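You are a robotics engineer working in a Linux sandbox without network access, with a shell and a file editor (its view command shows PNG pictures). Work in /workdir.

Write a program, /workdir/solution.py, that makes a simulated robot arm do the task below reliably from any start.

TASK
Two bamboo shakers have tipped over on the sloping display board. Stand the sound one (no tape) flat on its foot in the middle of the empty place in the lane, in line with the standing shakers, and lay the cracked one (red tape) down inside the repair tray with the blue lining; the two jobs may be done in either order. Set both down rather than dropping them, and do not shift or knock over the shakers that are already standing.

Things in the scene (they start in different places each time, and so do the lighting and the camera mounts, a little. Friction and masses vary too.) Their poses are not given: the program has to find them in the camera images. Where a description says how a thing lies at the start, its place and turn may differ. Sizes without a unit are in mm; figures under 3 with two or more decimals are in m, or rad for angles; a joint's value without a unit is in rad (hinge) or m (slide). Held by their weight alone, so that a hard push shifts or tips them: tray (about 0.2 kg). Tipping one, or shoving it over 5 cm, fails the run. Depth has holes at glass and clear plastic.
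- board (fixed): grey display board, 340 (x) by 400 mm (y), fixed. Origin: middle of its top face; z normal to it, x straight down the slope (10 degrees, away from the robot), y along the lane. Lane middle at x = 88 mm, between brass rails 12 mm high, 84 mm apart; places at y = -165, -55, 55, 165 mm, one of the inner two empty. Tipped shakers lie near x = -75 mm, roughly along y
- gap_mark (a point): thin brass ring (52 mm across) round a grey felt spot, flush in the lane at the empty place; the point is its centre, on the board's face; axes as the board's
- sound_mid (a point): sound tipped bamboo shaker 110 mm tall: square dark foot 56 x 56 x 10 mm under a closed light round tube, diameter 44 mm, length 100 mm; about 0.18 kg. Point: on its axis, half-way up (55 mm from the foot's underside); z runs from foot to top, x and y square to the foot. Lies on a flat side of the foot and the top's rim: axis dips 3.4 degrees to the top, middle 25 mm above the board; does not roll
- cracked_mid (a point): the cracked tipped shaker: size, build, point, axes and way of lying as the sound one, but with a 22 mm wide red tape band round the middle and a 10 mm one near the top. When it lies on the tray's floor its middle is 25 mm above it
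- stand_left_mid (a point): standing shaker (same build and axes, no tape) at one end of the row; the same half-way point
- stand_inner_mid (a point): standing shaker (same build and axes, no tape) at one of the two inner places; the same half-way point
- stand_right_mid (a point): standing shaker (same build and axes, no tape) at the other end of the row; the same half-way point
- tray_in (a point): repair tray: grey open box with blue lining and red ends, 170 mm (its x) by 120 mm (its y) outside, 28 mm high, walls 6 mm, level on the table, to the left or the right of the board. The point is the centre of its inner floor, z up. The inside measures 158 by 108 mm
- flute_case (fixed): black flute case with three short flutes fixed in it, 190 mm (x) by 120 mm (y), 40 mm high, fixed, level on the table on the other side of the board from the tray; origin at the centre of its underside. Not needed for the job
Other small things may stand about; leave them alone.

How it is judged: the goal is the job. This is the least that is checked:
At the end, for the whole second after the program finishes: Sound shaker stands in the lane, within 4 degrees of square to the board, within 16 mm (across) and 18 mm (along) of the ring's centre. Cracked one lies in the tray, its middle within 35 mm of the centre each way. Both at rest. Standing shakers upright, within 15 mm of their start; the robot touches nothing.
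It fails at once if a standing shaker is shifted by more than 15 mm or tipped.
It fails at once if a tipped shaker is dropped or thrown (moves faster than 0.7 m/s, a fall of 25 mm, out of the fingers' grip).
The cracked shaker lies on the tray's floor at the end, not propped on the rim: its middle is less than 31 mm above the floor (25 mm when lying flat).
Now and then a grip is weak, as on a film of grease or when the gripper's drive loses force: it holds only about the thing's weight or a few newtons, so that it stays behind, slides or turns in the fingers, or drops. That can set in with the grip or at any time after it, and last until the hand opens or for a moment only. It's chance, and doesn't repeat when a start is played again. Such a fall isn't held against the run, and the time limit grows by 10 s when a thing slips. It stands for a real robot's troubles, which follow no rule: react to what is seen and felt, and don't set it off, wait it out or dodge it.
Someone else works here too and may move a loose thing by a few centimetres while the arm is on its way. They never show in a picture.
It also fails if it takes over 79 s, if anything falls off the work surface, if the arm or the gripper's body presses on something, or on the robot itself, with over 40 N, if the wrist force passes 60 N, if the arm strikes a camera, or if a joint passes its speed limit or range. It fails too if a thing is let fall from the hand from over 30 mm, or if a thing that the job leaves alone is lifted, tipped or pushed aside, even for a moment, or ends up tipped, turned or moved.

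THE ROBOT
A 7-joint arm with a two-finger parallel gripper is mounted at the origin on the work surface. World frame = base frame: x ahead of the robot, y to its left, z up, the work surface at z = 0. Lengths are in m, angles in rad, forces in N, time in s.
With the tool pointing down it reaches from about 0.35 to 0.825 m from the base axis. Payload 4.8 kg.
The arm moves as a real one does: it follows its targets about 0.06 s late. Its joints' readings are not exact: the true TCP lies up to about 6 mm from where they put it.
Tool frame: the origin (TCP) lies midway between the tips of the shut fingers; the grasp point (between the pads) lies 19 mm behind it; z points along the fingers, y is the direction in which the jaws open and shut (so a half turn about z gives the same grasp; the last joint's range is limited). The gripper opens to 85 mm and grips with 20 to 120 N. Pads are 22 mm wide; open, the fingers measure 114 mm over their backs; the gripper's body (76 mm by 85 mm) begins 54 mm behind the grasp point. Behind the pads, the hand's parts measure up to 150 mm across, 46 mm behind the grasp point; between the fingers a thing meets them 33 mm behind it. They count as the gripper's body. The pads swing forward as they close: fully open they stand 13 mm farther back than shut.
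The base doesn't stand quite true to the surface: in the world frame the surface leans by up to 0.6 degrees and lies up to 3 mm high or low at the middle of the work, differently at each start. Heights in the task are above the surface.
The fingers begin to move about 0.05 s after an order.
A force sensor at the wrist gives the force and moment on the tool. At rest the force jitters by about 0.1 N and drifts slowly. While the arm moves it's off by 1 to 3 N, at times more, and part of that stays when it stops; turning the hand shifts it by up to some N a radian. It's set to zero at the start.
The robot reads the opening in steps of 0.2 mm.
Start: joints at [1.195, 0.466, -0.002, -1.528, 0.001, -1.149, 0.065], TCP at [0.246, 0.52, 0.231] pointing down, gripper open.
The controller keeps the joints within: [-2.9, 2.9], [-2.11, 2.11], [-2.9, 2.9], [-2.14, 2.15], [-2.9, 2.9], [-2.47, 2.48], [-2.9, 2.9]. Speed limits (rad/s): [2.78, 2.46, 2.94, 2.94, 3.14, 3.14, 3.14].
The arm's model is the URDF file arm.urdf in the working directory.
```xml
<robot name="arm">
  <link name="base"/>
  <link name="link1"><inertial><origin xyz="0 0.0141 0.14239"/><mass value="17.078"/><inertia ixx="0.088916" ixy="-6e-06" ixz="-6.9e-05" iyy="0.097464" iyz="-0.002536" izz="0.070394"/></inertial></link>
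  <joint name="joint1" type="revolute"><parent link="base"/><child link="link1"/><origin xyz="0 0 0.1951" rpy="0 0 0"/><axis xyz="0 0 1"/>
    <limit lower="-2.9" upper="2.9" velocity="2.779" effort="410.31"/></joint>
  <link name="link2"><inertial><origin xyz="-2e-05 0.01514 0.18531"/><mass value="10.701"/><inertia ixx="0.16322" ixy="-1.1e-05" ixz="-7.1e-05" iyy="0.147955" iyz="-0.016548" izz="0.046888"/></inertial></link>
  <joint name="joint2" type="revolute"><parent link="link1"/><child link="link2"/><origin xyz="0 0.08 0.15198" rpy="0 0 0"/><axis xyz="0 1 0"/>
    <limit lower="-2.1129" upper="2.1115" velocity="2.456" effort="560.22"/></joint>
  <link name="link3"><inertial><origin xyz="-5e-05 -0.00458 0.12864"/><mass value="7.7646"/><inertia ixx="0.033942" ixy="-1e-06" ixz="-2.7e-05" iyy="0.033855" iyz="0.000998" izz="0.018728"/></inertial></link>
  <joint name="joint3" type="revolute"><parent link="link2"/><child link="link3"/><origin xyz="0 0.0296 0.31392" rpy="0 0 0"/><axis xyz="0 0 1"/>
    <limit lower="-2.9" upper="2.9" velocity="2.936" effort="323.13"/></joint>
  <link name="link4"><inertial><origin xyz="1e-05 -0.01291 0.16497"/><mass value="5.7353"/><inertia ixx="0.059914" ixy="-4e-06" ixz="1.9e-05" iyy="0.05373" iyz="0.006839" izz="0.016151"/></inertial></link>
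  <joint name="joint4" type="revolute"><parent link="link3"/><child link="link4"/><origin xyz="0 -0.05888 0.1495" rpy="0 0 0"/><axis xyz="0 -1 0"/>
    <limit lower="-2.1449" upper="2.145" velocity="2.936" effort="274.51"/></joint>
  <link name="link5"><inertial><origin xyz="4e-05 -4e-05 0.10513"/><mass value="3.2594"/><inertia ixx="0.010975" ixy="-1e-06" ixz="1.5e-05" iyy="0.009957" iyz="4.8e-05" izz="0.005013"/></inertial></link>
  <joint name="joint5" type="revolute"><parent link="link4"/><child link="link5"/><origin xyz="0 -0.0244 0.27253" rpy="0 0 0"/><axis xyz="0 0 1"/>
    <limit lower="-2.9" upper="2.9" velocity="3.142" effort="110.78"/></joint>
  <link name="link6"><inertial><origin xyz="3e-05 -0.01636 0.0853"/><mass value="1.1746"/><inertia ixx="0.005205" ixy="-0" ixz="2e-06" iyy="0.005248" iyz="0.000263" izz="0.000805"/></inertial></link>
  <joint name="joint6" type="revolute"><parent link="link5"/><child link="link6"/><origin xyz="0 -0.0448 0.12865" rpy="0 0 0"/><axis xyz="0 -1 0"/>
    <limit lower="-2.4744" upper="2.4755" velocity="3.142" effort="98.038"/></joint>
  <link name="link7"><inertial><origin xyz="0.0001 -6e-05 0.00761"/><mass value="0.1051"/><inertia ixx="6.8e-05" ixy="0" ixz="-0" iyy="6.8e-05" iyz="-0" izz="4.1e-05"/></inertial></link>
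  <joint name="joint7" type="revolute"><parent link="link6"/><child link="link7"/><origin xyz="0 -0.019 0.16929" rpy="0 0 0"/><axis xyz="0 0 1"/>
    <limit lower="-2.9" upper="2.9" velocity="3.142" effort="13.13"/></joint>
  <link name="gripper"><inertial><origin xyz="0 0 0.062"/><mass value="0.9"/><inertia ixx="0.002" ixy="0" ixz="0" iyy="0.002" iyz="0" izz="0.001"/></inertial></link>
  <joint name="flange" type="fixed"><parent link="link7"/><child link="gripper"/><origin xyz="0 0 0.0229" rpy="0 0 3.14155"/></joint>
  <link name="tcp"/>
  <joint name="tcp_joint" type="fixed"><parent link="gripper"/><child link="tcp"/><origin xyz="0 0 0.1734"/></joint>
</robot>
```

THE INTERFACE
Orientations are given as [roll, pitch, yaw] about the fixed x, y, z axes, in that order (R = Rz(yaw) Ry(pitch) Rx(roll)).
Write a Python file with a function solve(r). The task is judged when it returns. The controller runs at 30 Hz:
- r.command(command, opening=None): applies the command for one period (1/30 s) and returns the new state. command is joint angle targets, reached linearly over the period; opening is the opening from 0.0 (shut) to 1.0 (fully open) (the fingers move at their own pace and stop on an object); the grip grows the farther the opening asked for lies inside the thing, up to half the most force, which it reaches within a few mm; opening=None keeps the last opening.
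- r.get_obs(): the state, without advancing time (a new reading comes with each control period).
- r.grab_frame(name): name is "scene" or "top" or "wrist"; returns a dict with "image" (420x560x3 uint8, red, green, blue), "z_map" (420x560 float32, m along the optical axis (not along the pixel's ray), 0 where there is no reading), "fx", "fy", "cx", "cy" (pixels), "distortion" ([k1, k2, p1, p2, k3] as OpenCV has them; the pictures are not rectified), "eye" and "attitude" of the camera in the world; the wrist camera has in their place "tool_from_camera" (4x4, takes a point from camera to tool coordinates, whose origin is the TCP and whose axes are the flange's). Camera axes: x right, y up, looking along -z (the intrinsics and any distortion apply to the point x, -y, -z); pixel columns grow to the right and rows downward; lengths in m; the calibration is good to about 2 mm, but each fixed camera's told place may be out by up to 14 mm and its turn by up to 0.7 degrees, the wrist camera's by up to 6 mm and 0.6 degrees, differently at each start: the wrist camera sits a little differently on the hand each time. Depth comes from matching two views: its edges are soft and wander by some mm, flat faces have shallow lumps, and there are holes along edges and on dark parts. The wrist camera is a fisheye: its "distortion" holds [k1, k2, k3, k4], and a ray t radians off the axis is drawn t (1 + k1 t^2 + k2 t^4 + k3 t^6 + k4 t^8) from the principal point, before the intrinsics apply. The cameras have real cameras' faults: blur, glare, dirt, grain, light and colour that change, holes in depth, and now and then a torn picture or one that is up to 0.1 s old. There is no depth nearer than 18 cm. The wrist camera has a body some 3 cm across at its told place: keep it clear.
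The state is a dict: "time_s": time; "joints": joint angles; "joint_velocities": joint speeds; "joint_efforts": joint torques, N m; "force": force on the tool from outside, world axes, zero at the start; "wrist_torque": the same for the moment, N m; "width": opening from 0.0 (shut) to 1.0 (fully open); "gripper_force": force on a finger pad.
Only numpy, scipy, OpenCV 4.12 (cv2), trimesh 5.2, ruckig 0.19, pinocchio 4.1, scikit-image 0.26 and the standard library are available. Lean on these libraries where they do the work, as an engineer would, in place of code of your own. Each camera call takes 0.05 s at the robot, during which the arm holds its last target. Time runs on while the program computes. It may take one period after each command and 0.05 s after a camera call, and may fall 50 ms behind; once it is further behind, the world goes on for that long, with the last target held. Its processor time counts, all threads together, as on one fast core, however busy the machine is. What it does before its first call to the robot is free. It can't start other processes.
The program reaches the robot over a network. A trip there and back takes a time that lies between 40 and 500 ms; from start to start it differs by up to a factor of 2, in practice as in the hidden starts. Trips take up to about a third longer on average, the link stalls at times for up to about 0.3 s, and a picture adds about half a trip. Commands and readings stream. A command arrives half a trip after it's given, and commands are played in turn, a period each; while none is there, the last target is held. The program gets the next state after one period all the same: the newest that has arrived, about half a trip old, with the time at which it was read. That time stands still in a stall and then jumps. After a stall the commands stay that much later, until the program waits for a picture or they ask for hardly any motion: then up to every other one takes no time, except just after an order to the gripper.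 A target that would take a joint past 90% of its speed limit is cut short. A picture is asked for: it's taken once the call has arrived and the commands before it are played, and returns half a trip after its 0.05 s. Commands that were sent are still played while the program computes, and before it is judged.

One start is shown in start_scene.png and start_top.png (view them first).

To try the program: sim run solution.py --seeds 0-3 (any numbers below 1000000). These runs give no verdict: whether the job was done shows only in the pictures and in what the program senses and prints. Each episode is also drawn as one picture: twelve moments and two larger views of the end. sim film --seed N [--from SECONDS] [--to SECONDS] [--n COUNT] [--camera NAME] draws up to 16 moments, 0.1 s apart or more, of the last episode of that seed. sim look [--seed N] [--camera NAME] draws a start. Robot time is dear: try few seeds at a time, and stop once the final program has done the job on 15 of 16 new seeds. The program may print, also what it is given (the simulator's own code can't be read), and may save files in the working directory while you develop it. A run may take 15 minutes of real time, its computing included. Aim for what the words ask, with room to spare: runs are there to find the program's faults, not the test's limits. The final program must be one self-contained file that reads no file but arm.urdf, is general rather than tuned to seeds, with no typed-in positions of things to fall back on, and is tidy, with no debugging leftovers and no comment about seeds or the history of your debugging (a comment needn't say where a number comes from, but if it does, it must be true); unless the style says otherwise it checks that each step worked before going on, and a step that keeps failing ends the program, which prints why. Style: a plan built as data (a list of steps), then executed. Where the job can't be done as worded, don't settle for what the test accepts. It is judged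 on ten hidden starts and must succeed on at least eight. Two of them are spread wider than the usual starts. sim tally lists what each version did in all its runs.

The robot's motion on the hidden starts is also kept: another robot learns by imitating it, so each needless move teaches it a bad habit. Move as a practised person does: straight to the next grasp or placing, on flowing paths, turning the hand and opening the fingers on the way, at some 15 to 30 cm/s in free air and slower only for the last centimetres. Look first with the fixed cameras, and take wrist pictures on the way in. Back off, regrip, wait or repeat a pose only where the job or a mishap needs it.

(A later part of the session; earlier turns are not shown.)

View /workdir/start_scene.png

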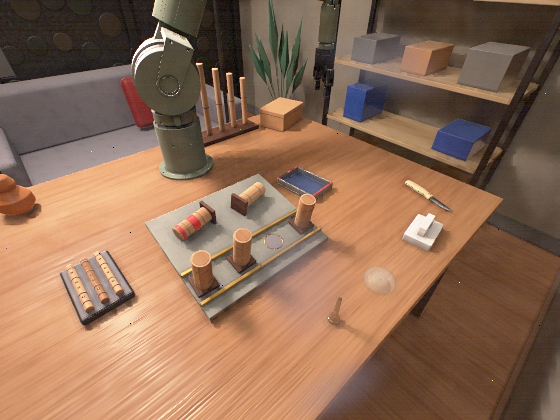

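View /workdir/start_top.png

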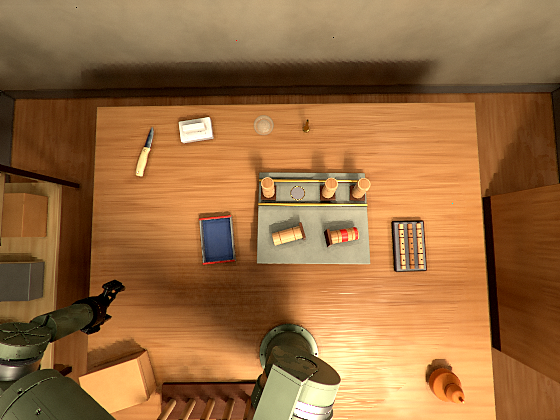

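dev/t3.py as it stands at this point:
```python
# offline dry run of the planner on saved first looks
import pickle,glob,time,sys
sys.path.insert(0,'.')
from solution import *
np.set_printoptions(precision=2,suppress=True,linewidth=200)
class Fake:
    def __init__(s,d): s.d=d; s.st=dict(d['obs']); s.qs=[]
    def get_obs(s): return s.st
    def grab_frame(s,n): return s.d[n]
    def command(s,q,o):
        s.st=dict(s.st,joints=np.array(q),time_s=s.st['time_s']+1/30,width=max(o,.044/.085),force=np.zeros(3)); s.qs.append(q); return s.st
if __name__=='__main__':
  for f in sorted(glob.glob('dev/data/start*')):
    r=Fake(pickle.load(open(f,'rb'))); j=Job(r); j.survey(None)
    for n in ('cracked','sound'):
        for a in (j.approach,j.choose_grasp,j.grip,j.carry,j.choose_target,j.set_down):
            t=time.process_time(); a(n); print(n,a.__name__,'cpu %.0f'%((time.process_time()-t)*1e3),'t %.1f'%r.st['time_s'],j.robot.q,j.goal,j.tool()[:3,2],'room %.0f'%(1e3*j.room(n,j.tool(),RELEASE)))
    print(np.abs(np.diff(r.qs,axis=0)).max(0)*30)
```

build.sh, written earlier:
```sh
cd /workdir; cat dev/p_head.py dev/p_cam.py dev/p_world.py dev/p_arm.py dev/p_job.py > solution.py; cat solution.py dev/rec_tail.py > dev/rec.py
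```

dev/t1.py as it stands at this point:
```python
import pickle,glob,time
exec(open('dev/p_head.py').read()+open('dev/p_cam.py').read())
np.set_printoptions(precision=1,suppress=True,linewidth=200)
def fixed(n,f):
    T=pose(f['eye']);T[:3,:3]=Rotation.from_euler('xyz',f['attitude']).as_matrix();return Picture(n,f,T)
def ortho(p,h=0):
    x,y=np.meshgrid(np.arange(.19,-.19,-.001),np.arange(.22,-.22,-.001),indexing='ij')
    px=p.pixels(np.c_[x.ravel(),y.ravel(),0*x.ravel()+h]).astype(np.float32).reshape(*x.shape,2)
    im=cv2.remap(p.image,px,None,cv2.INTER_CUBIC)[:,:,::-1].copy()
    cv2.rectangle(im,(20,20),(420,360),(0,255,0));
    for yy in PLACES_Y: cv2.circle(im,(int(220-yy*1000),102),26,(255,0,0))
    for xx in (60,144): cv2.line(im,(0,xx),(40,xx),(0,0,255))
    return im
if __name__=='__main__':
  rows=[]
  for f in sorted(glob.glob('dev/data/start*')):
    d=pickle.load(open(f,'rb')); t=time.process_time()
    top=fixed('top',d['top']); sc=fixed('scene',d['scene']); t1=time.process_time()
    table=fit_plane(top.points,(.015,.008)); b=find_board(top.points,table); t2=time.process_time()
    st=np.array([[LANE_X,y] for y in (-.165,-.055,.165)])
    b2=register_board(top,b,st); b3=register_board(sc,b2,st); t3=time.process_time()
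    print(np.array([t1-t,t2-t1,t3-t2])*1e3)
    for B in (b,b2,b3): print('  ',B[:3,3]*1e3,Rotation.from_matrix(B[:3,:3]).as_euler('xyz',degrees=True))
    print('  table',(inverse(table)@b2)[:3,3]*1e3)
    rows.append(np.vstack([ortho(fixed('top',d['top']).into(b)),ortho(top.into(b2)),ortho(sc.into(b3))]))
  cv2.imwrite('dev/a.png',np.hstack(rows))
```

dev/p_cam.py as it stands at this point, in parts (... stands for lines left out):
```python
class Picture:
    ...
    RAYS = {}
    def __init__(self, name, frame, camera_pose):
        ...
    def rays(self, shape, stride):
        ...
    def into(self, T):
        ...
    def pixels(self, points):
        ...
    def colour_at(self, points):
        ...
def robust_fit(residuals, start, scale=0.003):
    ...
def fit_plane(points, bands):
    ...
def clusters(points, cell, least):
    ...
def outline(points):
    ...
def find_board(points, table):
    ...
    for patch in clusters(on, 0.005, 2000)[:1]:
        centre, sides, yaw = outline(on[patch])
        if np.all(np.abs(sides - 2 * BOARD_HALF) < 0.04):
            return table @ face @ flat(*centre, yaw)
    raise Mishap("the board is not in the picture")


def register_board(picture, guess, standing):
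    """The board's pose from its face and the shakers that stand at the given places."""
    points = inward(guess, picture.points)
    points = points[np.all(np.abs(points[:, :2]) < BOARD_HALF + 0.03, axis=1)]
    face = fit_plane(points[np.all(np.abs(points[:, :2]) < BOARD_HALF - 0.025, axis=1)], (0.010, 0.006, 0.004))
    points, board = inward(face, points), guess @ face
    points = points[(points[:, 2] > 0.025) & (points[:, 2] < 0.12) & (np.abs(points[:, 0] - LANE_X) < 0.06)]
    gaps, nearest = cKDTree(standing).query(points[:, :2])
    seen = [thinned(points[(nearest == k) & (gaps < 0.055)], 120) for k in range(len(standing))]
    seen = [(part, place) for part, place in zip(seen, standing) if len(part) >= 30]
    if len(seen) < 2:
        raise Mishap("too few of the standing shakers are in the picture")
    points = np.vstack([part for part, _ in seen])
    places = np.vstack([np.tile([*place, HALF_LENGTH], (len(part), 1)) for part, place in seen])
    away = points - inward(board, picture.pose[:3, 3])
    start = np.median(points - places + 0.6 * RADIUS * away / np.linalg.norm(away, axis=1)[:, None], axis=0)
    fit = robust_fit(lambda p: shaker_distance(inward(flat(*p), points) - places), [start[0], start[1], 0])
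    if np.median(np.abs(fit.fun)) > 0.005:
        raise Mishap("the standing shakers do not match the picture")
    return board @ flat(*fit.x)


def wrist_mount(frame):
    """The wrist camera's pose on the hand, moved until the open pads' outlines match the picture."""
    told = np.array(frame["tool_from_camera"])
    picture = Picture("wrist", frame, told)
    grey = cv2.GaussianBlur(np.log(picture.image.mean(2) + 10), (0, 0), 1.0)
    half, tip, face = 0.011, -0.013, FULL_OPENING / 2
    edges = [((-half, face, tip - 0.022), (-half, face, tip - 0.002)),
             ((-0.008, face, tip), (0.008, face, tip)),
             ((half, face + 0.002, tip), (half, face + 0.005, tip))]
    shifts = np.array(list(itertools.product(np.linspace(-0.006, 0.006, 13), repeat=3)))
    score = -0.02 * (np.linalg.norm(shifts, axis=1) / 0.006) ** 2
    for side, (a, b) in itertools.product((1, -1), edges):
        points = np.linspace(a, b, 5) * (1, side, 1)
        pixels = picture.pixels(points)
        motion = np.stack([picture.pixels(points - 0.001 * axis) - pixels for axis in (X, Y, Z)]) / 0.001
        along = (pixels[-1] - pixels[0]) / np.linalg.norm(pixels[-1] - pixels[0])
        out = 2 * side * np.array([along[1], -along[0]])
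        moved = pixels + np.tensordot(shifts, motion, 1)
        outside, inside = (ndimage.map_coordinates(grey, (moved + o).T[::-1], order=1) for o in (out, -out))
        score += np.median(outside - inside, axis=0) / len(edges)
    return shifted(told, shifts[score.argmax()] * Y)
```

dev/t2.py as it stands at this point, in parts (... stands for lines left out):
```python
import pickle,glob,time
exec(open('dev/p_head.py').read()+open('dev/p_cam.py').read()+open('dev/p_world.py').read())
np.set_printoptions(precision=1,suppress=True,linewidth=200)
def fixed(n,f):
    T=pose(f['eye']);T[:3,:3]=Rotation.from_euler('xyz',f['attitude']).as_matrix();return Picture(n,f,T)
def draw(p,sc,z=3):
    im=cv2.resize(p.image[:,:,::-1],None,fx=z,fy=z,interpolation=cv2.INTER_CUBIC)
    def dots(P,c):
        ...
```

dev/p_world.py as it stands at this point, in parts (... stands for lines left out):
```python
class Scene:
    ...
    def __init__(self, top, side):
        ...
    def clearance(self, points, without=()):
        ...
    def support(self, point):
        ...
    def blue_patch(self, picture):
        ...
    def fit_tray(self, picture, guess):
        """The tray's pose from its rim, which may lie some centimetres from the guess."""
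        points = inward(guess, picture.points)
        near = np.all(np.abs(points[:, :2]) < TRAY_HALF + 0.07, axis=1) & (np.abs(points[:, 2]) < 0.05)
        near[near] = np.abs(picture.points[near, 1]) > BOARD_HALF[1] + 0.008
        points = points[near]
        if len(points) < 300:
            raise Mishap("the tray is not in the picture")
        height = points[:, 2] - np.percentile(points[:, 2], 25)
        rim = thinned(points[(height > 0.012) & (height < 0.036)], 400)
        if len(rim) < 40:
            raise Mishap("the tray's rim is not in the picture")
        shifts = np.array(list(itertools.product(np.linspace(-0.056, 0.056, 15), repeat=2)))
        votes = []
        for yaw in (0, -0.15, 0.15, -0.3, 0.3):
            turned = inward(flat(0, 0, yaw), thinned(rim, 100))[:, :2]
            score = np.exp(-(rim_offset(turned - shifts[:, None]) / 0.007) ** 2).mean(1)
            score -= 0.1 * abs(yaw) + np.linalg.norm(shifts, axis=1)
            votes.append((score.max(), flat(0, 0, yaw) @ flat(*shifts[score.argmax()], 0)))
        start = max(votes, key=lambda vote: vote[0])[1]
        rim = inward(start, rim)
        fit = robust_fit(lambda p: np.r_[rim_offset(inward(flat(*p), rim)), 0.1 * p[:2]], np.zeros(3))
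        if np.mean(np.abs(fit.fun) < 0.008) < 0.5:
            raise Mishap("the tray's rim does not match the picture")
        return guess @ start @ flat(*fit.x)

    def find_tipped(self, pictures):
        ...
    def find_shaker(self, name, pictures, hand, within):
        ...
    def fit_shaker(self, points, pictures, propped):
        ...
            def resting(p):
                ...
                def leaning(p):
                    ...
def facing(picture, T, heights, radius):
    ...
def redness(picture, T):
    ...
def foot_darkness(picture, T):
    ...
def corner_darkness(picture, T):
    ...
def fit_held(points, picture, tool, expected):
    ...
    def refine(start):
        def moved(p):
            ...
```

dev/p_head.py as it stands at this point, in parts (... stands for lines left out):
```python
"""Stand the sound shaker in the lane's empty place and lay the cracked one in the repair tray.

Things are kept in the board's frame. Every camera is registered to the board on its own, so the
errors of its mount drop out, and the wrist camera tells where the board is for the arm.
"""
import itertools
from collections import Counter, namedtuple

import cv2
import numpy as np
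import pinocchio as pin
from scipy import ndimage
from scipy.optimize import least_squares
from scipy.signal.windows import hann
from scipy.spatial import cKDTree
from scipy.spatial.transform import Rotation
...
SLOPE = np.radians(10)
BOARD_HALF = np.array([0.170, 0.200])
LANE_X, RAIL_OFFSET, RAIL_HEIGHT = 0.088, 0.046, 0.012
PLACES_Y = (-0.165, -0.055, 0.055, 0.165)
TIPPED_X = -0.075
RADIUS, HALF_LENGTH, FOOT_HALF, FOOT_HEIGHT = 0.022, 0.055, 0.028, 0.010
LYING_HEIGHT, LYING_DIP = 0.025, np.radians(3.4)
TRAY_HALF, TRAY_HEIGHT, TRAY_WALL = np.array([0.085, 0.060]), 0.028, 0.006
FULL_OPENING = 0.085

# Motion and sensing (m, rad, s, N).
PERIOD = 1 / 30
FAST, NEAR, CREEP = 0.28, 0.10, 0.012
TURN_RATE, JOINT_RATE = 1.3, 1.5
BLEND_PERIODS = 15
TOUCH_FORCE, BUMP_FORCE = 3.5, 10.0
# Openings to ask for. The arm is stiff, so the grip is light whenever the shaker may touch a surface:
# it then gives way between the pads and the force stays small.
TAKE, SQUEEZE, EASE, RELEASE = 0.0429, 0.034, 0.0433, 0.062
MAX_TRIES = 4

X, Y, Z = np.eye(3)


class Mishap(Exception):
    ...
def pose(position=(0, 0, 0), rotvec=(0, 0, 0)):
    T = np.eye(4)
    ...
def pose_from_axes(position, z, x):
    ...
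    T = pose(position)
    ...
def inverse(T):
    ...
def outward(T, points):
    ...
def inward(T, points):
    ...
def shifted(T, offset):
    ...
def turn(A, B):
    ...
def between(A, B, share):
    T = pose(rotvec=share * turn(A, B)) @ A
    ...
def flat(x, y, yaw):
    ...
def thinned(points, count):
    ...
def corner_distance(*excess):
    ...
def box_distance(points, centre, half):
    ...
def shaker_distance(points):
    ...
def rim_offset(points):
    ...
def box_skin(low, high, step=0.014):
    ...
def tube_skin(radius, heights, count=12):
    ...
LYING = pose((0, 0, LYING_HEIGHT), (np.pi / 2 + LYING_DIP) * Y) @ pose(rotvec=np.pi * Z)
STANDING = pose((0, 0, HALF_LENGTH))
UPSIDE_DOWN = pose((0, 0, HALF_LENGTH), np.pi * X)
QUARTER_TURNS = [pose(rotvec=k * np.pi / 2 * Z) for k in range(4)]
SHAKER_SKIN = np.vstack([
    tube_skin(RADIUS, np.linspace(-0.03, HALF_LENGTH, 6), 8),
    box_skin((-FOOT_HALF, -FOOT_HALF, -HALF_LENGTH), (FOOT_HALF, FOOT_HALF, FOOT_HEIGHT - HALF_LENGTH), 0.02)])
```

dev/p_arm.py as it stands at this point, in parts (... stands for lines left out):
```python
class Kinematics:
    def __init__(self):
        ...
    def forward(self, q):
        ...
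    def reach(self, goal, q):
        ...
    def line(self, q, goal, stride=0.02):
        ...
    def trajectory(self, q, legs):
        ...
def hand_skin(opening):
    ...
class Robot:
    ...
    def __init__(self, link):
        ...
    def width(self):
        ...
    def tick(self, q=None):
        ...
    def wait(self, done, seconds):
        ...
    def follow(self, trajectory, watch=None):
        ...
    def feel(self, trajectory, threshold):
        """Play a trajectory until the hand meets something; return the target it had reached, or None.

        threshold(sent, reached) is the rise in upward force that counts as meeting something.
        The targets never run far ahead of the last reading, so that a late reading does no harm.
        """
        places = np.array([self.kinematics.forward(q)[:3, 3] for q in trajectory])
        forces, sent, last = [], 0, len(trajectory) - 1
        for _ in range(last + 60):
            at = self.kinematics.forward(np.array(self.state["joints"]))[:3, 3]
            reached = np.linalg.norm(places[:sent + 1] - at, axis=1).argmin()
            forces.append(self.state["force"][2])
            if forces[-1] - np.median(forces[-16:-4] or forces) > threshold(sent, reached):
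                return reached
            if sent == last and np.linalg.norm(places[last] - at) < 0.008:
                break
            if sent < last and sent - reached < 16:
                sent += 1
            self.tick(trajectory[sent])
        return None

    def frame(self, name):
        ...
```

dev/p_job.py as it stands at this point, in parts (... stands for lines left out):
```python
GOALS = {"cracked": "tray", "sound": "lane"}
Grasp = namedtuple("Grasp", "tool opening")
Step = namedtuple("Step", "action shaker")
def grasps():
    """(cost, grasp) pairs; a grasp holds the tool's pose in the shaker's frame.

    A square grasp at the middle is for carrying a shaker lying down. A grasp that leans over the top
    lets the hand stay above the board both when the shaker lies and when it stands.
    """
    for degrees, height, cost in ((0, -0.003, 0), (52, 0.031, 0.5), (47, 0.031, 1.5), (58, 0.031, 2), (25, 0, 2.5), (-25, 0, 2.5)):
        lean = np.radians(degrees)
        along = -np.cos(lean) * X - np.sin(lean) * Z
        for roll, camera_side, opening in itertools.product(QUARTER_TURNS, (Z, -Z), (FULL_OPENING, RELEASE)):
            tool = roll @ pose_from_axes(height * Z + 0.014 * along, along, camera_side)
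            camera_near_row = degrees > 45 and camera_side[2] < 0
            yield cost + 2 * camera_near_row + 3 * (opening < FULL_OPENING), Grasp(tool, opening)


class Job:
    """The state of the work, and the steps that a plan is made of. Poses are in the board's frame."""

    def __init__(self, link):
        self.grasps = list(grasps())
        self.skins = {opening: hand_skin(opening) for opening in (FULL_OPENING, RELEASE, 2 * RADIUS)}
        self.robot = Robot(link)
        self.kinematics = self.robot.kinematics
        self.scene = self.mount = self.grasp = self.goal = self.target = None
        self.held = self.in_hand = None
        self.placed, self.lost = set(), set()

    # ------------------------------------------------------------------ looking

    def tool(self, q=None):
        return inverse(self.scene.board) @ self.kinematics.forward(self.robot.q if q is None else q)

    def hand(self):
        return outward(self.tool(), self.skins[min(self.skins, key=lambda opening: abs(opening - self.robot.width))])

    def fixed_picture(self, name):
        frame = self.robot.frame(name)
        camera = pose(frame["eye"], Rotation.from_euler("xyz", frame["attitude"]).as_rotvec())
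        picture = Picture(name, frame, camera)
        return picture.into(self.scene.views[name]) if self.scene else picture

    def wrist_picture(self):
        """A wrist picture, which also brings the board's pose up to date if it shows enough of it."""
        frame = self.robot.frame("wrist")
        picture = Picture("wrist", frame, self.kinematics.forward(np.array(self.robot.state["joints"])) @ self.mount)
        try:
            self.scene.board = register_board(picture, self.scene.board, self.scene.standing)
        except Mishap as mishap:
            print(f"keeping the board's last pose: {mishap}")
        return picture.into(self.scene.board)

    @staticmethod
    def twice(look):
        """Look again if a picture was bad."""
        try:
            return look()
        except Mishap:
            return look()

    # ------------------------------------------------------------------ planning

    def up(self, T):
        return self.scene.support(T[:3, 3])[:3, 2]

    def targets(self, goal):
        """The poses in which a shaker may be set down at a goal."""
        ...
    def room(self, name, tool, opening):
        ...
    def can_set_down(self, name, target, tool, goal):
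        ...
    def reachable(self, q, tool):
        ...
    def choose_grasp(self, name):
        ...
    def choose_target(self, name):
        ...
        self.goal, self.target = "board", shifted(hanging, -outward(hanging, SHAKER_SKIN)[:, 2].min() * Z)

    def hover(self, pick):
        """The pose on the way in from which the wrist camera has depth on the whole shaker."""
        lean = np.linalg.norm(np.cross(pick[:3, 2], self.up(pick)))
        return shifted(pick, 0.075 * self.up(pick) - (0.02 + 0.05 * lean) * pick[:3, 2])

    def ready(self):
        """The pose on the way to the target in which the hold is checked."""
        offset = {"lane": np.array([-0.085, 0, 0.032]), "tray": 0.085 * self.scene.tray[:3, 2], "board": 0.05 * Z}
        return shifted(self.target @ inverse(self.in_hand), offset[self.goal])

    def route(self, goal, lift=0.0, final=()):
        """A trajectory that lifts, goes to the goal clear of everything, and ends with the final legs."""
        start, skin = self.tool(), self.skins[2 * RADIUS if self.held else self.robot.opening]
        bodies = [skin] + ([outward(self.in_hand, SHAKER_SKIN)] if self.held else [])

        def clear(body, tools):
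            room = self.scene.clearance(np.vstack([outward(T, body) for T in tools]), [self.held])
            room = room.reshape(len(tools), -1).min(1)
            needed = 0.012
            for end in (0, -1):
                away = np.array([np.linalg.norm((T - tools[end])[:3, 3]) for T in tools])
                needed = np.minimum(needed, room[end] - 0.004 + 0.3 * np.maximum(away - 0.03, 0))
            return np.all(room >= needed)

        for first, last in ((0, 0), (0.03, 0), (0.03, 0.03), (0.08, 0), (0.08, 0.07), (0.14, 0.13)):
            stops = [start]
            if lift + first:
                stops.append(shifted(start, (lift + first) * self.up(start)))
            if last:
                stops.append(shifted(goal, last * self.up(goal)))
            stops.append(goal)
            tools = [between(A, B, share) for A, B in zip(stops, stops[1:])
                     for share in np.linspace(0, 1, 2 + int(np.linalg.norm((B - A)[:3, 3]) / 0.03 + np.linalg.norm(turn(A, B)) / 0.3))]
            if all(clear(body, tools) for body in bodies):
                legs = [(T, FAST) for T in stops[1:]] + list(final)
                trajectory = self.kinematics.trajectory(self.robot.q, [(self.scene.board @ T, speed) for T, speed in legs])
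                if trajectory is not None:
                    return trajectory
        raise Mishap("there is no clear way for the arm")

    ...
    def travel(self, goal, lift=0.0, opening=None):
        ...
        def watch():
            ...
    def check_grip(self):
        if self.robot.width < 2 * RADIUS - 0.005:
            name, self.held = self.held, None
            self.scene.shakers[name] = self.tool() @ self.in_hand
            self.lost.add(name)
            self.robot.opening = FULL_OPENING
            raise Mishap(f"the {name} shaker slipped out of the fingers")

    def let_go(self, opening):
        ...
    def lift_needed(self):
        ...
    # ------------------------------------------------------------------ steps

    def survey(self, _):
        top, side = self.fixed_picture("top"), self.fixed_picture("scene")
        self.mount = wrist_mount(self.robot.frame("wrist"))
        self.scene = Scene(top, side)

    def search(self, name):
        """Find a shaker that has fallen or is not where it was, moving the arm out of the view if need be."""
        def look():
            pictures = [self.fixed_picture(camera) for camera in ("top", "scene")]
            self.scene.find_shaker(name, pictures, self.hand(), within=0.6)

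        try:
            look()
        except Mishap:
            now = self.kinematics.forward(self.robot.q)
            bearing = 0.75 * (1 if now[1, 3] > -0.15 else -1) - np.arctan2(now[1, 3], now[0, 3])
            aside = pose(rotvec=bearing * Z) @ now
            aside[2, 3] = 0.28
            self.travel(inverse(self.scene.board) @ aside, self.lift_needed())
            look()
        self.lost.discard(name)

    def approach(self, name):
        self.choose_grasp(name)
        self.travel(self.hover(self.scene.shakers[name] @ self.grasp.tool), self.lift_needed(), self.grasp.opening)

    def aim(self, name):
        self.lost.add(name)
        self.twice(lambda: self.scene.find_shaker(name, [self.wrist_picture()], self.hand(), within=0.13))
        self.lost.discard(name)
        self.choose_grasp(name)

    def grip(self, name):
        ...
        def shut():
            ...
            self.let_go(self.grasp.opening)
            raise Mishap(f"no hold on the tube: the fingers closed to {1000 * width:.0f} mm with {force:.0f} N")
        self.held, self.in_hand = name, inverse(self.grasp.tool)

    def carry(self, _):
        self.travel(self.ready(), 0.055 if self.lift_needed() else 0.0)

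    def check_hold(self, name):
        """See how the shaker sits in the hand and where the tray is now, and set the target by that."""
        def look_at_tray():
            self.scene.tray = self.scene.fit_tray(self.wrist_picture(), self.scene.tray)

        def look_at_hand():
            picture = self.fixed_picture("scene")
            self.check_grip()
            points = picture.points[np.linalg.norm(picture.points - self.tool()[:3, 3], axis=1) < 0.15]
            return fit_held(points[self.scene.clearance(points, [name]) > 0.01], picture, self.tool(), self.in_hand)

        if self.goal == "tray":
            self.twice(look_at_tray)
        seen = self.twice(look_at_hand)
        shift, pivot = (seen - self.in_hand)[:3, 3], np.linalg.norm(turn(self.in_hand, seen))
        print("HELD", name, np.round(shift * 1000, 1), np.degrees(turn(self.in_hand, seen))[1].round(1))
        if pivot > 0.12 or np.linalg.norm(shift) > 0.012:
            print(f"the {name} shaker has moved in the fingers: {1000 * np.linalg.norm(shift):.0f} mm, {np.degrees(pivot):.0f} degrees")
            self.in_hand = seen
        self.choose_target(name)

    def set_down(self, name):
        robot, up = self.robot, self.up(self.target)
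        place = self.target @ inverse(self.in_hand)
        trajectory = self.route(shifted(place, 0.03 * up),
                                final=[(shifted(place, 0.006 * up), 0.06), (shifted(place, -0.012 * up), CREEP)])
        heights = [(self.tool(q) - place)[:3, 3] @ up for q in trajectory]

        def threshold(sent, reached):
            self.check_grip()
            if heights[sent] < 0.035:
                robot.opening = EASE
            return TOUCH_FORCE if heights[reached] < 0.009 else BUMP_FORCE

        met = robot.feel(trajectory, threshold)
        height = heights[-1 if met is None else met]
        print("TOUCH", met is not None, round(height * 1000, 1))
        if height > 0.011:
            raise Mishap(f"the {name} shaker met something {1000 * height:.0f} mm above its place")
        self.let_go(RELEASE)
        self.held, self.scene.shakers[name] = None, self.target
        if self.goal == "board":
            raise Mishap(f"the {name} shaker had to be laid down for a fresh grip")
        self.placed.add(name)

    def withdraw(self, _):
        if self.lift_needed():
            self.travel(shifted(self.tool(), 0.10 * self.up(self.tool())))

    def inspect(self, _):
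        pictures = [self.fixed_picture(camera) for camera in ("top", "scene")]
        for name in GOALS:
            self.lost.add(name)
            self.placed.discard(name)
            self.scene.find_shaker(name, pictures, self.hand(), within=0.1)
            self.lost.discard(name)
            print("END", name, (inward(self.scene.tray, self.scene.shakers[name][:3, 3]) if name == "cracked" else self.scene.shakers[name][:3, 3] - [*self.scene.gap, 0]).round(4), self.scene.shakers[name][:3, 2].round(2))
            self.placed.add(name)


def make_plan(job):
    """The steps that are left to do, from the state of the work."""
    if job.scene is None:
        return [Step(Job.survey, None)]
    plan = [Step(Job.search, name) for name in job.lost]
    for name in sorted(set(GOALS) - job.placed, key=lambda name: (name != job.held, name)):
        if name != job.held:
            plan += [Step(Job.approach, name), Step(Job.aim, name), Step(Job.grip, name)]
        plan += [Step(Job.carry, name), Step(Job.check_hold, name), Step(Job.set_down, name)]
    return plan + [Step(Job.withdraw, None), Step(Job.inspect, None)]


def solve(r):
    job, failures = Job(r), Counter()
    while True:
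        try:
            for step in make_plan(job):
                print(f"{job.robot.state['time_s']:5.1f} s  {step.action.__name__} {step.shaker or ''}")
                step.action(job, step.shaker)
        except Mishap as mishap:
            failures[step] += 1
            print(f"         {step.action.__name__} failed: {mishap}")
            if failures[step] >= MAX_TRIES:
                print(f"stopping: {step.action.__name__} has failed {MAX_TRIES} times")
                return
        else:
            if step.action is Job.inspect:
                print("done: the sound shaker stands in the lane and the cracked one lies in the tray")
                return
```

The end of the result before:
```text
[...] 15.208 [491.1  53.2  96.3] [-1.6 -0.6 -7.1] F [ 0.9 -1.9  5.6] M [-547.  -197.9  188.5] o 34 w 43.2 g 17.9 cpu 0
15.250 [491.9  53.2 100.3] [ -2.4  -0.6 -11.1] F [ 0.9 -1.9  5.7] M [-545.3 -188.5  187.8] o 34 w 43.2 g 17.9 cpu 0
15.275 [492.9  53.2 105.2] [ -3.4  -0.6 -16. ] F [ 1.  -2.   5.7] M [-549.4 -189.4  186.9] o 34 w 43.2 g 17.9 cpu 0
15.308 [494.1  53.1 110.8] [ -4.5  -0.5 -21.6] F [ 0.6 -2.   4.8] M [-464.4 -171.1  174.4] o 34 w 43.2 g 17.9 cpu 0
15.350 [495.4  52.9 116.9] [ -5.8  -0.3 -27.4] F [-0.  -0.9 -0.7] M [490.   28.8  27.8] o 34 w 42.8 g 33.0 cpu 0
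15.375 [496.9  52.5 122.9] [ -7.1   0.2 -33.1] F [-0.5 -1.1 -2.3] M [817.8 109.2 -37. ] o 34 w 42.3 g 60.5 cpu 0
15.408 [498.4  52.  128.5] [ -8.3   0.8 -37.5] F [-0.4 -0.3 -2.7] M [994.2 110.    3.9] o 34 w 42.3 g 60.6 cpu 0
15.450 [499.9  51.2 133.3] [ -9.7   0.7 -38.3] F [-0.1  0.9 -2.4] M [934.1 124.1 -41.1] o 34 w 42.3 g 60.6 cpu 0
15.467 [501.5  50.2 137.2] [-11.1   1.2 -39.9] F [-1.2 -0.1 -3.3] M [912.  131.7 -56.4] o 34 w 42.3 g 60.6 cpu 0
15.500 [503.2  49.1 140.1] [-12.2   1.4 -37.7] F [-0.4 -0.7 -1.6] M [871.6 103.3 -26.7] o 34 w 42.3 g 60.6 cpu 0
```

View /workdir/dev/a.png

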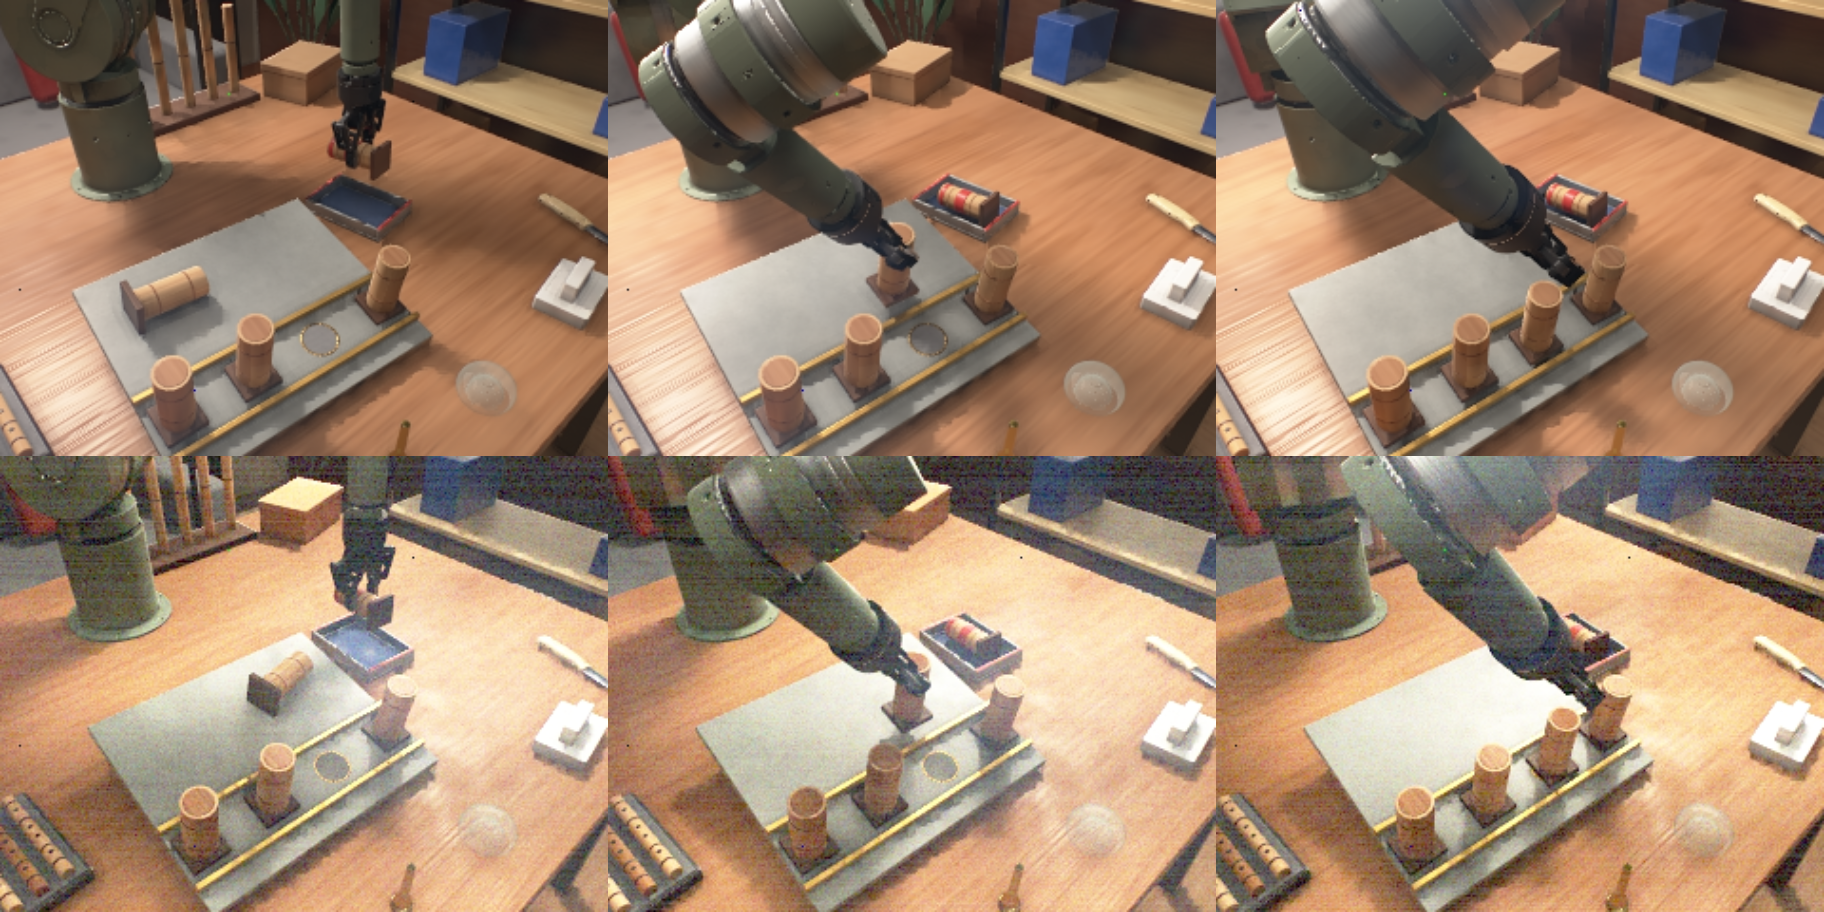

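```bash
cd /workdir; python - <<'E'
s=open('dev/p_cam.py').read()
a=s.index('def register_board'); b=s.index('def wrist_mount')
s=s[:a]+'''def register_board(picture, guess, standing):
    """The board's pose from its face, its rails and the shakers that stand at the given places."""
    points = inward(guess, picture.points)
    points = points[np.all(np.abs(points[:, :2]) < BOARD_HALF + 0.03, axis=1)]
    face = fit_plane(points[np.all(np.abs(points[:, :2]) < BOARD_HALF - 0.025, axis=1)], (0.010, 0.006, 0.004))
    if face[2, 2] < np.cos(0.06):
        raise Mishap("the board's face does not match the picture")
    points, board = inward(face, points), guess @ face
    x, y, z = points.T
    rails = points[(z > 0.008) & (z < 0.016) & (np.abs(np.abs(x - LANE_X) - RAIL_OFFSET) < 0.03)]
    points = points[(z > 0.02) & (z < 0.12) & (np.abs(x - LANE_X) < 0.06)]
    gaps, nearest = cKDTree(standing).query(points[:, :2])
    seen = [(thinned(points[(nearest == k) & (gaps < 0.055)], 120), place) for k, place in enumerate(standing)]
    seen = [(part, place) for part, place in seen if len(part) >= 25]
    if not seen:
        raise Mishap("the standing shakers are not in the picture")
    points = np.vstack([part for part, _ in seen])
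    places = np.vstack([np.tile([*place, HALF_LENGTH], (len(part), 1)) for part, place in seen])
    away = points - inward(board, picture.pose[:3, 3])
    start = np.median(points - places + 0.6 * RADIUS * away / np.linalg.norm(away, axis=1)[:, None], axis=0)
    rails = thinned(rails[np.abs(np.abs(rails[:, 0] - start[0] - LANE_X) - RAIL_OFFSET) < 0.01], 120)

    def misfit(p):
        across = np.abs(inward(flat(*p), rails)[:, 0] - LANE_X) - RAIL_OFFSET
        return np.r_[shaker_distance(inward(flat(*p), points) - places), 0.5 * across, np.full(10, 0.06 * p[2])]

    fit = robust_fit(misfit, [start[0], start[1], 0])
    if np.median(np.abs(fit.fun[:len(points)])) > 0.005:
        raise Mishap("the standing shakers do not match the picture")
    return board @ flat(*fit.x)


'''+s[b:]
s=s.replace("return shifted(told, shifts[score.argmax()] * Y)","print('MOUNT', np.round(shifts[score.argmax()] * 1000))\n    return shifted(told, shifts[score.argmax()] * Y)")
open('dev/p_cam.py','w').write(s)

s=open('dev/p_world.py').read()
a=s.index('        points = inward(guess, picture.points)\n        near'); b=s.index('        if len(rim) < 40')
s=s[:a]+'''        points = inward(guess, picture.points)
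        near = np.all(np.abs(points[:, :2]) < TRAY_HALF + 0.07, axis=1) & (np.abs(points[:, 2]) < 0.05)
        near[near] = np.abs(picture.points[near, 1]) > BOARD_HALF[1] + 0.008
        points = points[near]
        table = fit_plane(points[rim_offset(points) > 0.01], (0.008, 0.005)) @ pose(TRAY_WALL * Z)
        if table[2, 2] < np.cos(0.06):
            raise Mishap("the table round the tray does not match the picture")
        points, guess = inward(table, points), guess @ table
        rim = thinned(points[(points[:, 2] > 0.007) & (points[:, 2] < 0.028)], 400)
'''+s[b:]
s=s.replace('''        if np.mean(np.abs(fit.fun) < 0.008) < 0.5:
''','''        on_rim = np.sum(np.abs(fit.fun) < 0.008)
        if on_rim < max(30, 2 * np.sum(fit.fun > 0.008)):
''')
open('dev/p_world.py','w').write(s)

s=open('dev/p_head.py').read()
s=s.replace("0.0433, 0.062","0.0434, 0.062").replace("= 3.5, 10.0","= 2.7, 10.0").replace("0.28, 0.10, 0.012","0.28, 0.10, 0.014")
open('dev/p_head.py','w').write(s)

s=open('dev/p_arm.py').read()
s=s.replace('''            if forces[-1] - np.median(forces[-16:-4] or forces) > threshold(sent, reached):
''','''            rise, limit = np.array(forces[-2:]) - np.median(forces[-16:-4] or forces), threshold(sent, reached)
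            if rise.min() > limit or rise[-1] > limit + 3:
''')
open('dev/p_arm.py','w').write(s)

s=open('dev/p_job.py').read()
s=s.replace("height * Z + 0.014 * along","height * Z + (0.011 if degrees > 45 else 0.013) * along")
s=s.replace("        self.placed, self.lost = set(), set()\n","        self.lost = set()\n")
a=s.index('    def wrist_picture'); b=s.index('    @staticmethod')
s=s[:a]+'''    def wrist_picture(self, register=True):
        """A wrist picture, which also brings the board's pose up to date if it shows enough of it."""
        frame = self.robot.frame("wrist")
        picture = Picture("wrist", frame, self.kinematics.forward(np.array(self.robot.state["joints"])) @ self.mount)
        if register:
            with suppress(Mishap):
                self.scene.board = register_board(picture, self.scene.board, self.scene.standing)
                print("BOARD", self.scene.board[:3, 3].round(4))
        return picture.into(self.scene.board)

'''+s[b:]
s=s.replace('''    # ------------------------------------------------------------------ planning
''','''    def in_place(self, name):
        """Whether the shaker, as last seen or set down, is well within its goal."""
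        if name == self.held or name in self.lost:
            return False
        if GOALS[name] == "lane":
            T = inverse(flat(*self.scene.gap, 0) @ STANDING) @ self.scene.shakers[name]
            return T[2, 2] > np.cos(0.07) and np.all(np.abs(T[:3, 3]) < (0.011, 0.012, 0.005))
        T = inverse(self.scene.tray) @ self.scene.shakers[name]
        return abs(T[2, 2]) < 0.2 and np.all(np.abs(T[:3, 3]) < 0.03)

    # ------------------------------------------------------------------ planning
''')
a=s.index('    def ready('); b=s.index('    def route(')
s=s[:a]+'''    def ready(self):
        """The pose on the way to the target in which the hold is checked.

        It lies short of the lane, where a shaker that has slipped cannot touch the row, and short of
        the tray, so that the wrist camera sees the tray past the shaker.
        """
        place = self.target @ inverse(self.in_hand)
        if self.goal == "lane":
            return shifted(place, (-0.085, 0, 0.032))
        if self.goal == "tray":
            short = shifted(place, 0.105 * self.up(place) - 0.06 * np.sign(place[1, 3]) * Y)
            room = self.scene.clearance(outward(short @ self.in_hand, SHAKER_SKIN), [self.held]).min()
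            if room > 0.015 and self.reachable(self.robot.q, short) is not None:
                return short
        return shifted(place, (0.09 if self.goal == "tray" else 0.05) * self.up(place))

'''+s[b:]
a=s.index('    def search('); b=s.index('    def approach(')
s=s[:a]+'''    def search(self, name):
        """Find a shaker that has fallen or is not where it was, moving the arm only if it hides it."""
        last = outward(self.scene.board, self.scene.shakers[name][:3, 3])
        bearing, distance = np.arctan2(last[1], last[0]), np.clip(np.hypot(*last[:2]), 0.47, 0.65)
        overhead, aside = (pose(rotvec=b * Z) @ pose_from_axes((distance, 0, 0.26), -Z, X)
                           for b in (bearing, bearing + (0.9 if bearing < 0.4 else -0.9)))
        for view in (None, overhead, aside):
            if view is not None:
                self.travel(inverse(self.scene.board) @ view, self.lift_needed(), FULL_OPENING)
            pictures = [self.fixed_picture("scene"), self.wrist_picture() if view is overhead else self.fixed_picture("top")]
            with suppress(Mishap):
                self.scene.find_shaker(name, pictures, self.hand(), within=0.6)
                self.lost.discard(name)
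                return
        raise Mishap(f"the {name} shaker is nowhere to be seen")

'''+s[b:]
s=s.replace('''        self.lost.add(name)
        self.twice(lambda: self.scene.find_shaker(name, [self.wrist_picture()], self.hand(), within=0.13))
''','''        self.lost.add(name)
        old = self.scene.shakers[name]
        self.twice(lambda: self.scene.find_shaker(name, [self.wrist_picture()], self.hand(), within=0.13))
        print("AIM", ((self.scene.shakers[name] - old)[:3, 3] * 1000).round(1), np.degrees(turn(old, self.scene.shakers[name])).round(1))
''')
a=s.index('    def check_hold('); b=s.index('    def withdraw(')
s=s[:a]+'''    def check_hold(self, name):
        """See where the tray is now and how the shaker sits in the hand, and set the target by that."""
        def look_at_tray():
            old = self.scene.tray
            self.scene.tray = self.scene.fit_tray(self.wrist_picture(register=False), self.scene.tray)
            print("TRAY", (inward(old, self.scene.tray[:3, 3]) * 1000).round(1), np.degrees(turn(old, self.scene.tray)).round(1))

        def look_at_hand():
            picture = self.fixed_picture("scene")
            points = picture.points[np.linalg.norm(picture.points - self.tool()[:3, 3], axis=1) < 0.15]
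            return fit_held(points[self.scene.clearance(points, [name]) > 0.01], picture, self.tool(), self.in_hand)

        if self.goal == "tray":
            self.twice(look_at_tray)
        try:
            seen = self.twice(look_at_hand)
        except Mishap as mishap:
            print(f"         {mishap}: going by the fingers' readings")
            seen = self.in_hand
        self.check_grip()
        shift, pivot = (seen - self.in_hand)[:3, 3], np.linalg.norm(turn(self.in_hand, seen))
        print("HELD", name, np.round(shift * 1000, 1), np.degrees(turn(self.in_hand, seen))[1].round(1))
        if pivot > 0.12 or np.hypot(shift[0], shift[2]) > 0.014:
            print(f"         the {name} shaker has moved in the fingers, by {1000 * np.linalg.norm(shift):.0f} mm and {np.degrees(pivot):.0f} degrees")
            self.in_hand = seen
        elif self.goal == "lane":
            self.in_hand = shifted(self.in_hand, 0.7 * shift)
        self.choose_target(name)

    def set_down(self, name):
        """Lower the shaker with a light grip until it is felt to touch, and let go."""
        robot, up = self.robot, self.up(self.target)
        place = self.target @ inverse(self.in_hand)
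        spare = next((depth for depth in (0.012, 0.009, 0.006)
                      if self.room(name, shifted(place, -depth * up), 2 * RADIUS) > 0.004), 0.002)
        trajectory = self.route(shifted(place, 0.03 * up),
                                final=[(shifted(place, 0.005 * up), 0.06), (shifted(place, -spare * up), CREEP)])
        heights = [(self.tool(q) - place)[:3, 3] @ up for q in trajectory]
        over = [np.linalg.norm((self.tool(q) - place)[:3, 3]) < 0.045 for q in trajectory]

        def threshold(sent, reached):
            self.check_grip()
            if over[sent]:
                robot.opening = EASE
            return TOUCH_FORCE if heights[reached] < 0.008 else BUMP_FORCE

        met = robot.feel(trajectory, threshold)
        height = heights[-1 if met is None else met]
        print("TOUCH", met is not None, round(height * 1000, 1), spare)
        if height > 0.011:
            robot.follow(np.linspace(robot.q, trajectory[max(met - 2, 0)], 4))
            raise Mishap(f"the {name} shaker met something {1000 * height:.0f} mm above its place")
        self.let_go(RELEASE)
        self.held, self.scene.shakers[name] = None, self.target
        if self.goal == "board":
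            raise Mishap(f"the {name} shaker had to be laid down for a fresh grip")

'''+s[b:]
a=s.index('    def inspect('); b=s.index('def solve(')
s=s[:a]+'''    def inspect(self, _):
        pictures = [self.fixed_picture("scene"), self.fixed_picture("top")]
        for picture in pictures:
            with suppress(Mishap):
                self.scene.tray = self.scene.fit_tray(picture, self.scene.tray)
        for name in GOALS:
            self.lost.add(name)
            self.scene.find_shaker(name, pictures, self.hand(), within=0.1)
            self.lost.discard(name)
            print("END", name, (inward(self.scene.tray, self.scene.shakers[name][:3, 3]) if name == "cracked" else self.scene.shakers[name][:3, 3] - [*self.scene.gap, 0]).round(4), self.scene.shakers[name][:3, 2].round(2))
        astray = [name for name in GOALS if not self.in_place(name)]
        if astray:
            raise Mishap(f"not in place: {', '.join(astray)}")


def make_plan(job):
    """The steps that can be planned from what is known of the work so far."""
    if job.scene is None:
        return [Step(Job.survey, None)]
    if job.lost:
        return [Step(Job.search, name) for name in job.lost]
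    plan = []
    for name in sorted(GOALS, key=lambda name: name != job.held):
        if not job.in_place(name):
            if name != job.held:
                plan += [Step(Job.approach, name), Step(Job.aim, name), Step(Job.grip, name)]
            plan += [Step(Job.carry, name), Step(Job.check_hold, name), Step(Job.set_down, name)]
    return plan + [Step(Job.withdraw, None), Step(Job.inspect, None)]


'''+s[b:]
open('dev/p_job.py','w').write(s)
s=open('dev/p_head.py').read()
s=s.replace("from collections import Counter, namedtuple\n","from collections import Counter, namedtuple\nfrom contextlib import suppress\n")
open('dev/p_head.py','w').write(s)
E
sh dev/build.sh; python dev/replay.py; python dev/t3.py | grep -e "carry" -e TOUCH; sim run dev/rec.py --seeds 11,13,2,7
```

```text
MOUNT [-1.  0. -1.]
first [562.5 -74.   54.1  -0.1  10.4  -6.4] [0. 0. 0.]
  board [565.9 -74.8  54.7  -0.9  10.2  -7.6]
   the standing shakers are not in the picture
  floor 2.8779704838008633 table -3.894186696861028 rim 23.37137555119427
  board [571.  -82.5  53.7  -0.6  10.4  -6.8]
MOUNT [ 3. -2.  5.]
first [559.7 -51.1  63.6   0.6  10.2  -4. ] [ 0. -2.  0.]
  board [557.1 -59.4  56.6  -0.1  10.3  -3.1]
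   the standing shakers are not in the picture
  floor 3.017441984319721 table -4.340382996784424 rim 23.44443386787521
  board [559.4 -56.3  61.   -0.2  10.   -3.8]
seed 11: ran (22.2 s, 0.14 s of it while the program computed)
  peaks (forces smoothed over 0.04 s; joint_speed as a share of its limit): {'wrist_N': 18.5, 'joint_speed': 0.4}
  printed:
    log dev/data/run_24978_9185.pkl
      0.0 s  survey 
    MOUNT [ 4. -1.  1.]
             survey failed: the tray's blue lining is not in the picture
      0.7 s  survey 
    MOUNT [ 5. -1.  1.]
      1.5 s  approach cracked
      3.9 s  aim cracked
    BOARD [ 0.4943 -0.0424  0.0512]
    AIM [ 2.  -3.9  0. ] [-0.   0.   2.1]
      4.2 s  grip cracked
      5.9 s  carry cracked
      8.3 s  check_hold cracked
    TRAY [ 4.6  0.  -1.4] [-1.   0.6  2.4]
    HELD cracked [-2.   0.1 -1.2] 0.5
      8.8 s  set_down cracked
    TOUCH True -0.6 0.009
     10.7 s  approach sound
     12.8 s  aim sound
    BOARD [ 0.4949 -0.0446  0.0544]
    AIM [ 0.2 -0.  -0. ] [ 0.  -0.  -0.3]
     13.1 s  grip sound
     14.9 s  carry sound
     16.9 s  check_hold sound
    HELD sound [-2.  -4.7 -8.8] 1.7
     17.1 s  set_down sound
    TOUCH True -6.7 0.012
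     19.4 s  withdraw 
     20.2 s  inspect 
    END cracked [ 0.0029 -0.0027  0.025 ] [-0.97  0.01 -0.22]
    END sound [0.0031 0.0056 0.055 ] [0. 0. 1.]
    done: the sound shaker stands in the lane and the cracked one lies in the tray
seed 13: ran (20.73 s, 0.14 s of it while the program computed)
  peaks (forces smoothed over 0.04 s; joint_speed as a share of its limit): {'wrist_N': 19.15, 'joint_speed': 0.39}; upsets: ['tray was moved 32 mm at 6.1 s']
  printed:
    log dev/data/run_24978_9186.pkl
      0.0 s  survey 
    MOUNT [-1. -3.  6.]
      0.7 s  approach cracked
      2.7 s  aim cracked
    BOARD [0.5469 0.1012 0.0571]
    AIM [-5.1 -0.5 -0. ] [-0.   0.  -1.1]
      2.9 s  grip cracked
      4.6 s  carry cracked
      6.8 s  check_hold cracked
    TRAY [-26.1 -27.4   4.3] [-0.7  0.8  0.2]
    HELD cracked [ 7.1 -1.5  4.1] -0.4
      7.5 s  set_down cracked
    TOUCH True -3.5 0.009
      9.6 s  approach sound
     11.8 s  aim sound
    BOARD [0.5409 0.1037 0.0574]
    AIM [ 1.9  1.8 -0. ] [ 0.  -0.  -0.4]
     12.0 s  grip sound
     13.8 s  carry sound
     15.7 s  check_hold sound
    HELD sound [-0.2 -5.1  3.5] -1.0
     16.0 s  set_down sound
    TOUCH True -4.3 0.012
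     18.0 s  withdraw 
     18.8 s  inspect 
    END cracked [ 0.0052 -0.0012  0.025 ] [-0.97 -0.02 -0.23]
    END sound [0.0043 0.0055 0.055 ] [0. 0. 1.]
    done: the sound shaker stands in the lane and the cracked one lies in the tray
seed 2: ran (22.9 s, 0.14 s of it while the program computed)
  peaks (forces smoothed over 0.04 s; joint_speed as a share of its limit): {'wrist_N': 20.8, 'joint_speed': 0.55}; upsets: ['tray was moved 19 mm at 7.9 s']
  printed:
    log dev/data/run_24978_9190.pkl
      0.0 s  survey 
    MOUNT [ 4. -1.  2.]
      0.8 s  approach cracked
      4.0 s  aim cracked
    BOARD [ 0.4786 -0.103   0.0515]
    AIM [-0.2 -0.3  0. ] [ 0.  -0.  -0.7]
      4.2 s  grip cracked
      6.0 s  carry cracked
      8.3 s  check_hold cracked
    TRAY [16.7 -7.8  0.4] [ 0.1 -0.5 -1.3]
    HELD cracked [-1.7  7.8  1.5] -4.2
      8.9 s  set_down cracked
    TOUCH True -0.3 0.009
     10.8 s  approach sound
     13.0 s  aim sound
    BOARD [ 0.483  -0.1001  0.0573]
    AIM [-0.1  0.1 -0. ] [-0.  -0.  -0.2]
     13.3 s  grip sound
     15.1 s  carry sound
     17.1 s  check_hold sound
    HELD sound [ 7.7  0.4 -7.1] 1.3
     17.5 s  set_down sound
    TOUCH True -4.5 0.012
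     19.9 s  withdraw 
     20.8 s  inspect 
    END cracked [ 0.0017 -0.0019  0.025 ] [-0.96 -0.14 -0.22]
    END sound [0.0028 0.0022 0.055 ] [0. 0. 1.]
    done: the sound shaker stands in the lane and the cracked one lies in the tray
seed 7: ran (22.32 s, 0.15 s of it while the program computed)
  peaks (forces smoothed over 0.04 s; joint_speed as a share of its limit): {'wrist_N': 19.73, 'joint_speed': 0.47}
  printed:
    log dev/data/run_24978_9189.pkl
      0.0 s  survey 
    MOUNT [0. 2. 4.]
      0.8 s  approach cracked
      3.6 s  aim cracked
    BOARD [0.5561 0.0438 0.057 ]
    AIM [-0.   0.3  0. ] [ 0.  -0.  -0.1]
      3.9 s  grip cracked
      5.7 s  carry cracked
      8.3 s  check_hold cracked
    TRAY [7.3 0.5 2.2] [ 0.3  0.1 -0.7]
    HELD cracked [-5.1  3.5  1.3] -3.5
      8.9 s  set_down cracked
    TOUCH True 0.6 0.009
     10.7 s  approach sound
     12.7 s  aim sound
    BOARD [0.5597 0.0461 0.059 ]
    AIM [ 1.5  2.9 -0. ] [ 0.   0.  -0.2]
     13.3 s  grip sound
     15.1 s  carry sound
     17.1 s  check_hold sound
    HELD sound [ 1.5  1.2 -1.4] -0.2
     17.4 s  set_down sound
    TOUCH True -1.8 0.012
     19.4 s  withdraw 
     20.2 s  inspect 
    END cracked [ 0.0027 -0.0004  0.025 ] [-0.97  0.1  -0.23]
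    END sound [0.0022 0.0072 0.055 ] [0. 0. 1.]
    done: the sound shaker stands in the lane and the cracked one lies in the tray
seed 2 drawn, picture: /workdir/pics/film_15_2.png
seed 7 drawn, picture: /workdir/pics/film_15_7.png
seed 11 drawn, picture: /workdir/pics/film_15_11.png
seed 13 drawn, picture: /workdir/pics/film_15_13.png
4 run
Traceback (most recent call last):
  File "/workdir/dev/t3.py", line 17, in <module>
    t=time.process_time(); a(n); print(n,a.__name__,'cpu %.0f'%((time.process_time()-t)*1e3),'t %.1f'%r.st['time_s'],j.robot.q,j.goal,j.tool()[:3,2],'room %.0f'%(1e3*j.room(n,j.tool(),RELEASE)))
                           ~^^^
  File "/workdir/solution.py", line 951, in grip
    raise Mishap(f"no hold on the tube: the fingers closed to {1000 * width:.0f} mm with {force:.0f} N")
solution.Mishap: no hold on the tube: the fingers closed to 44 mm with 0 N
```

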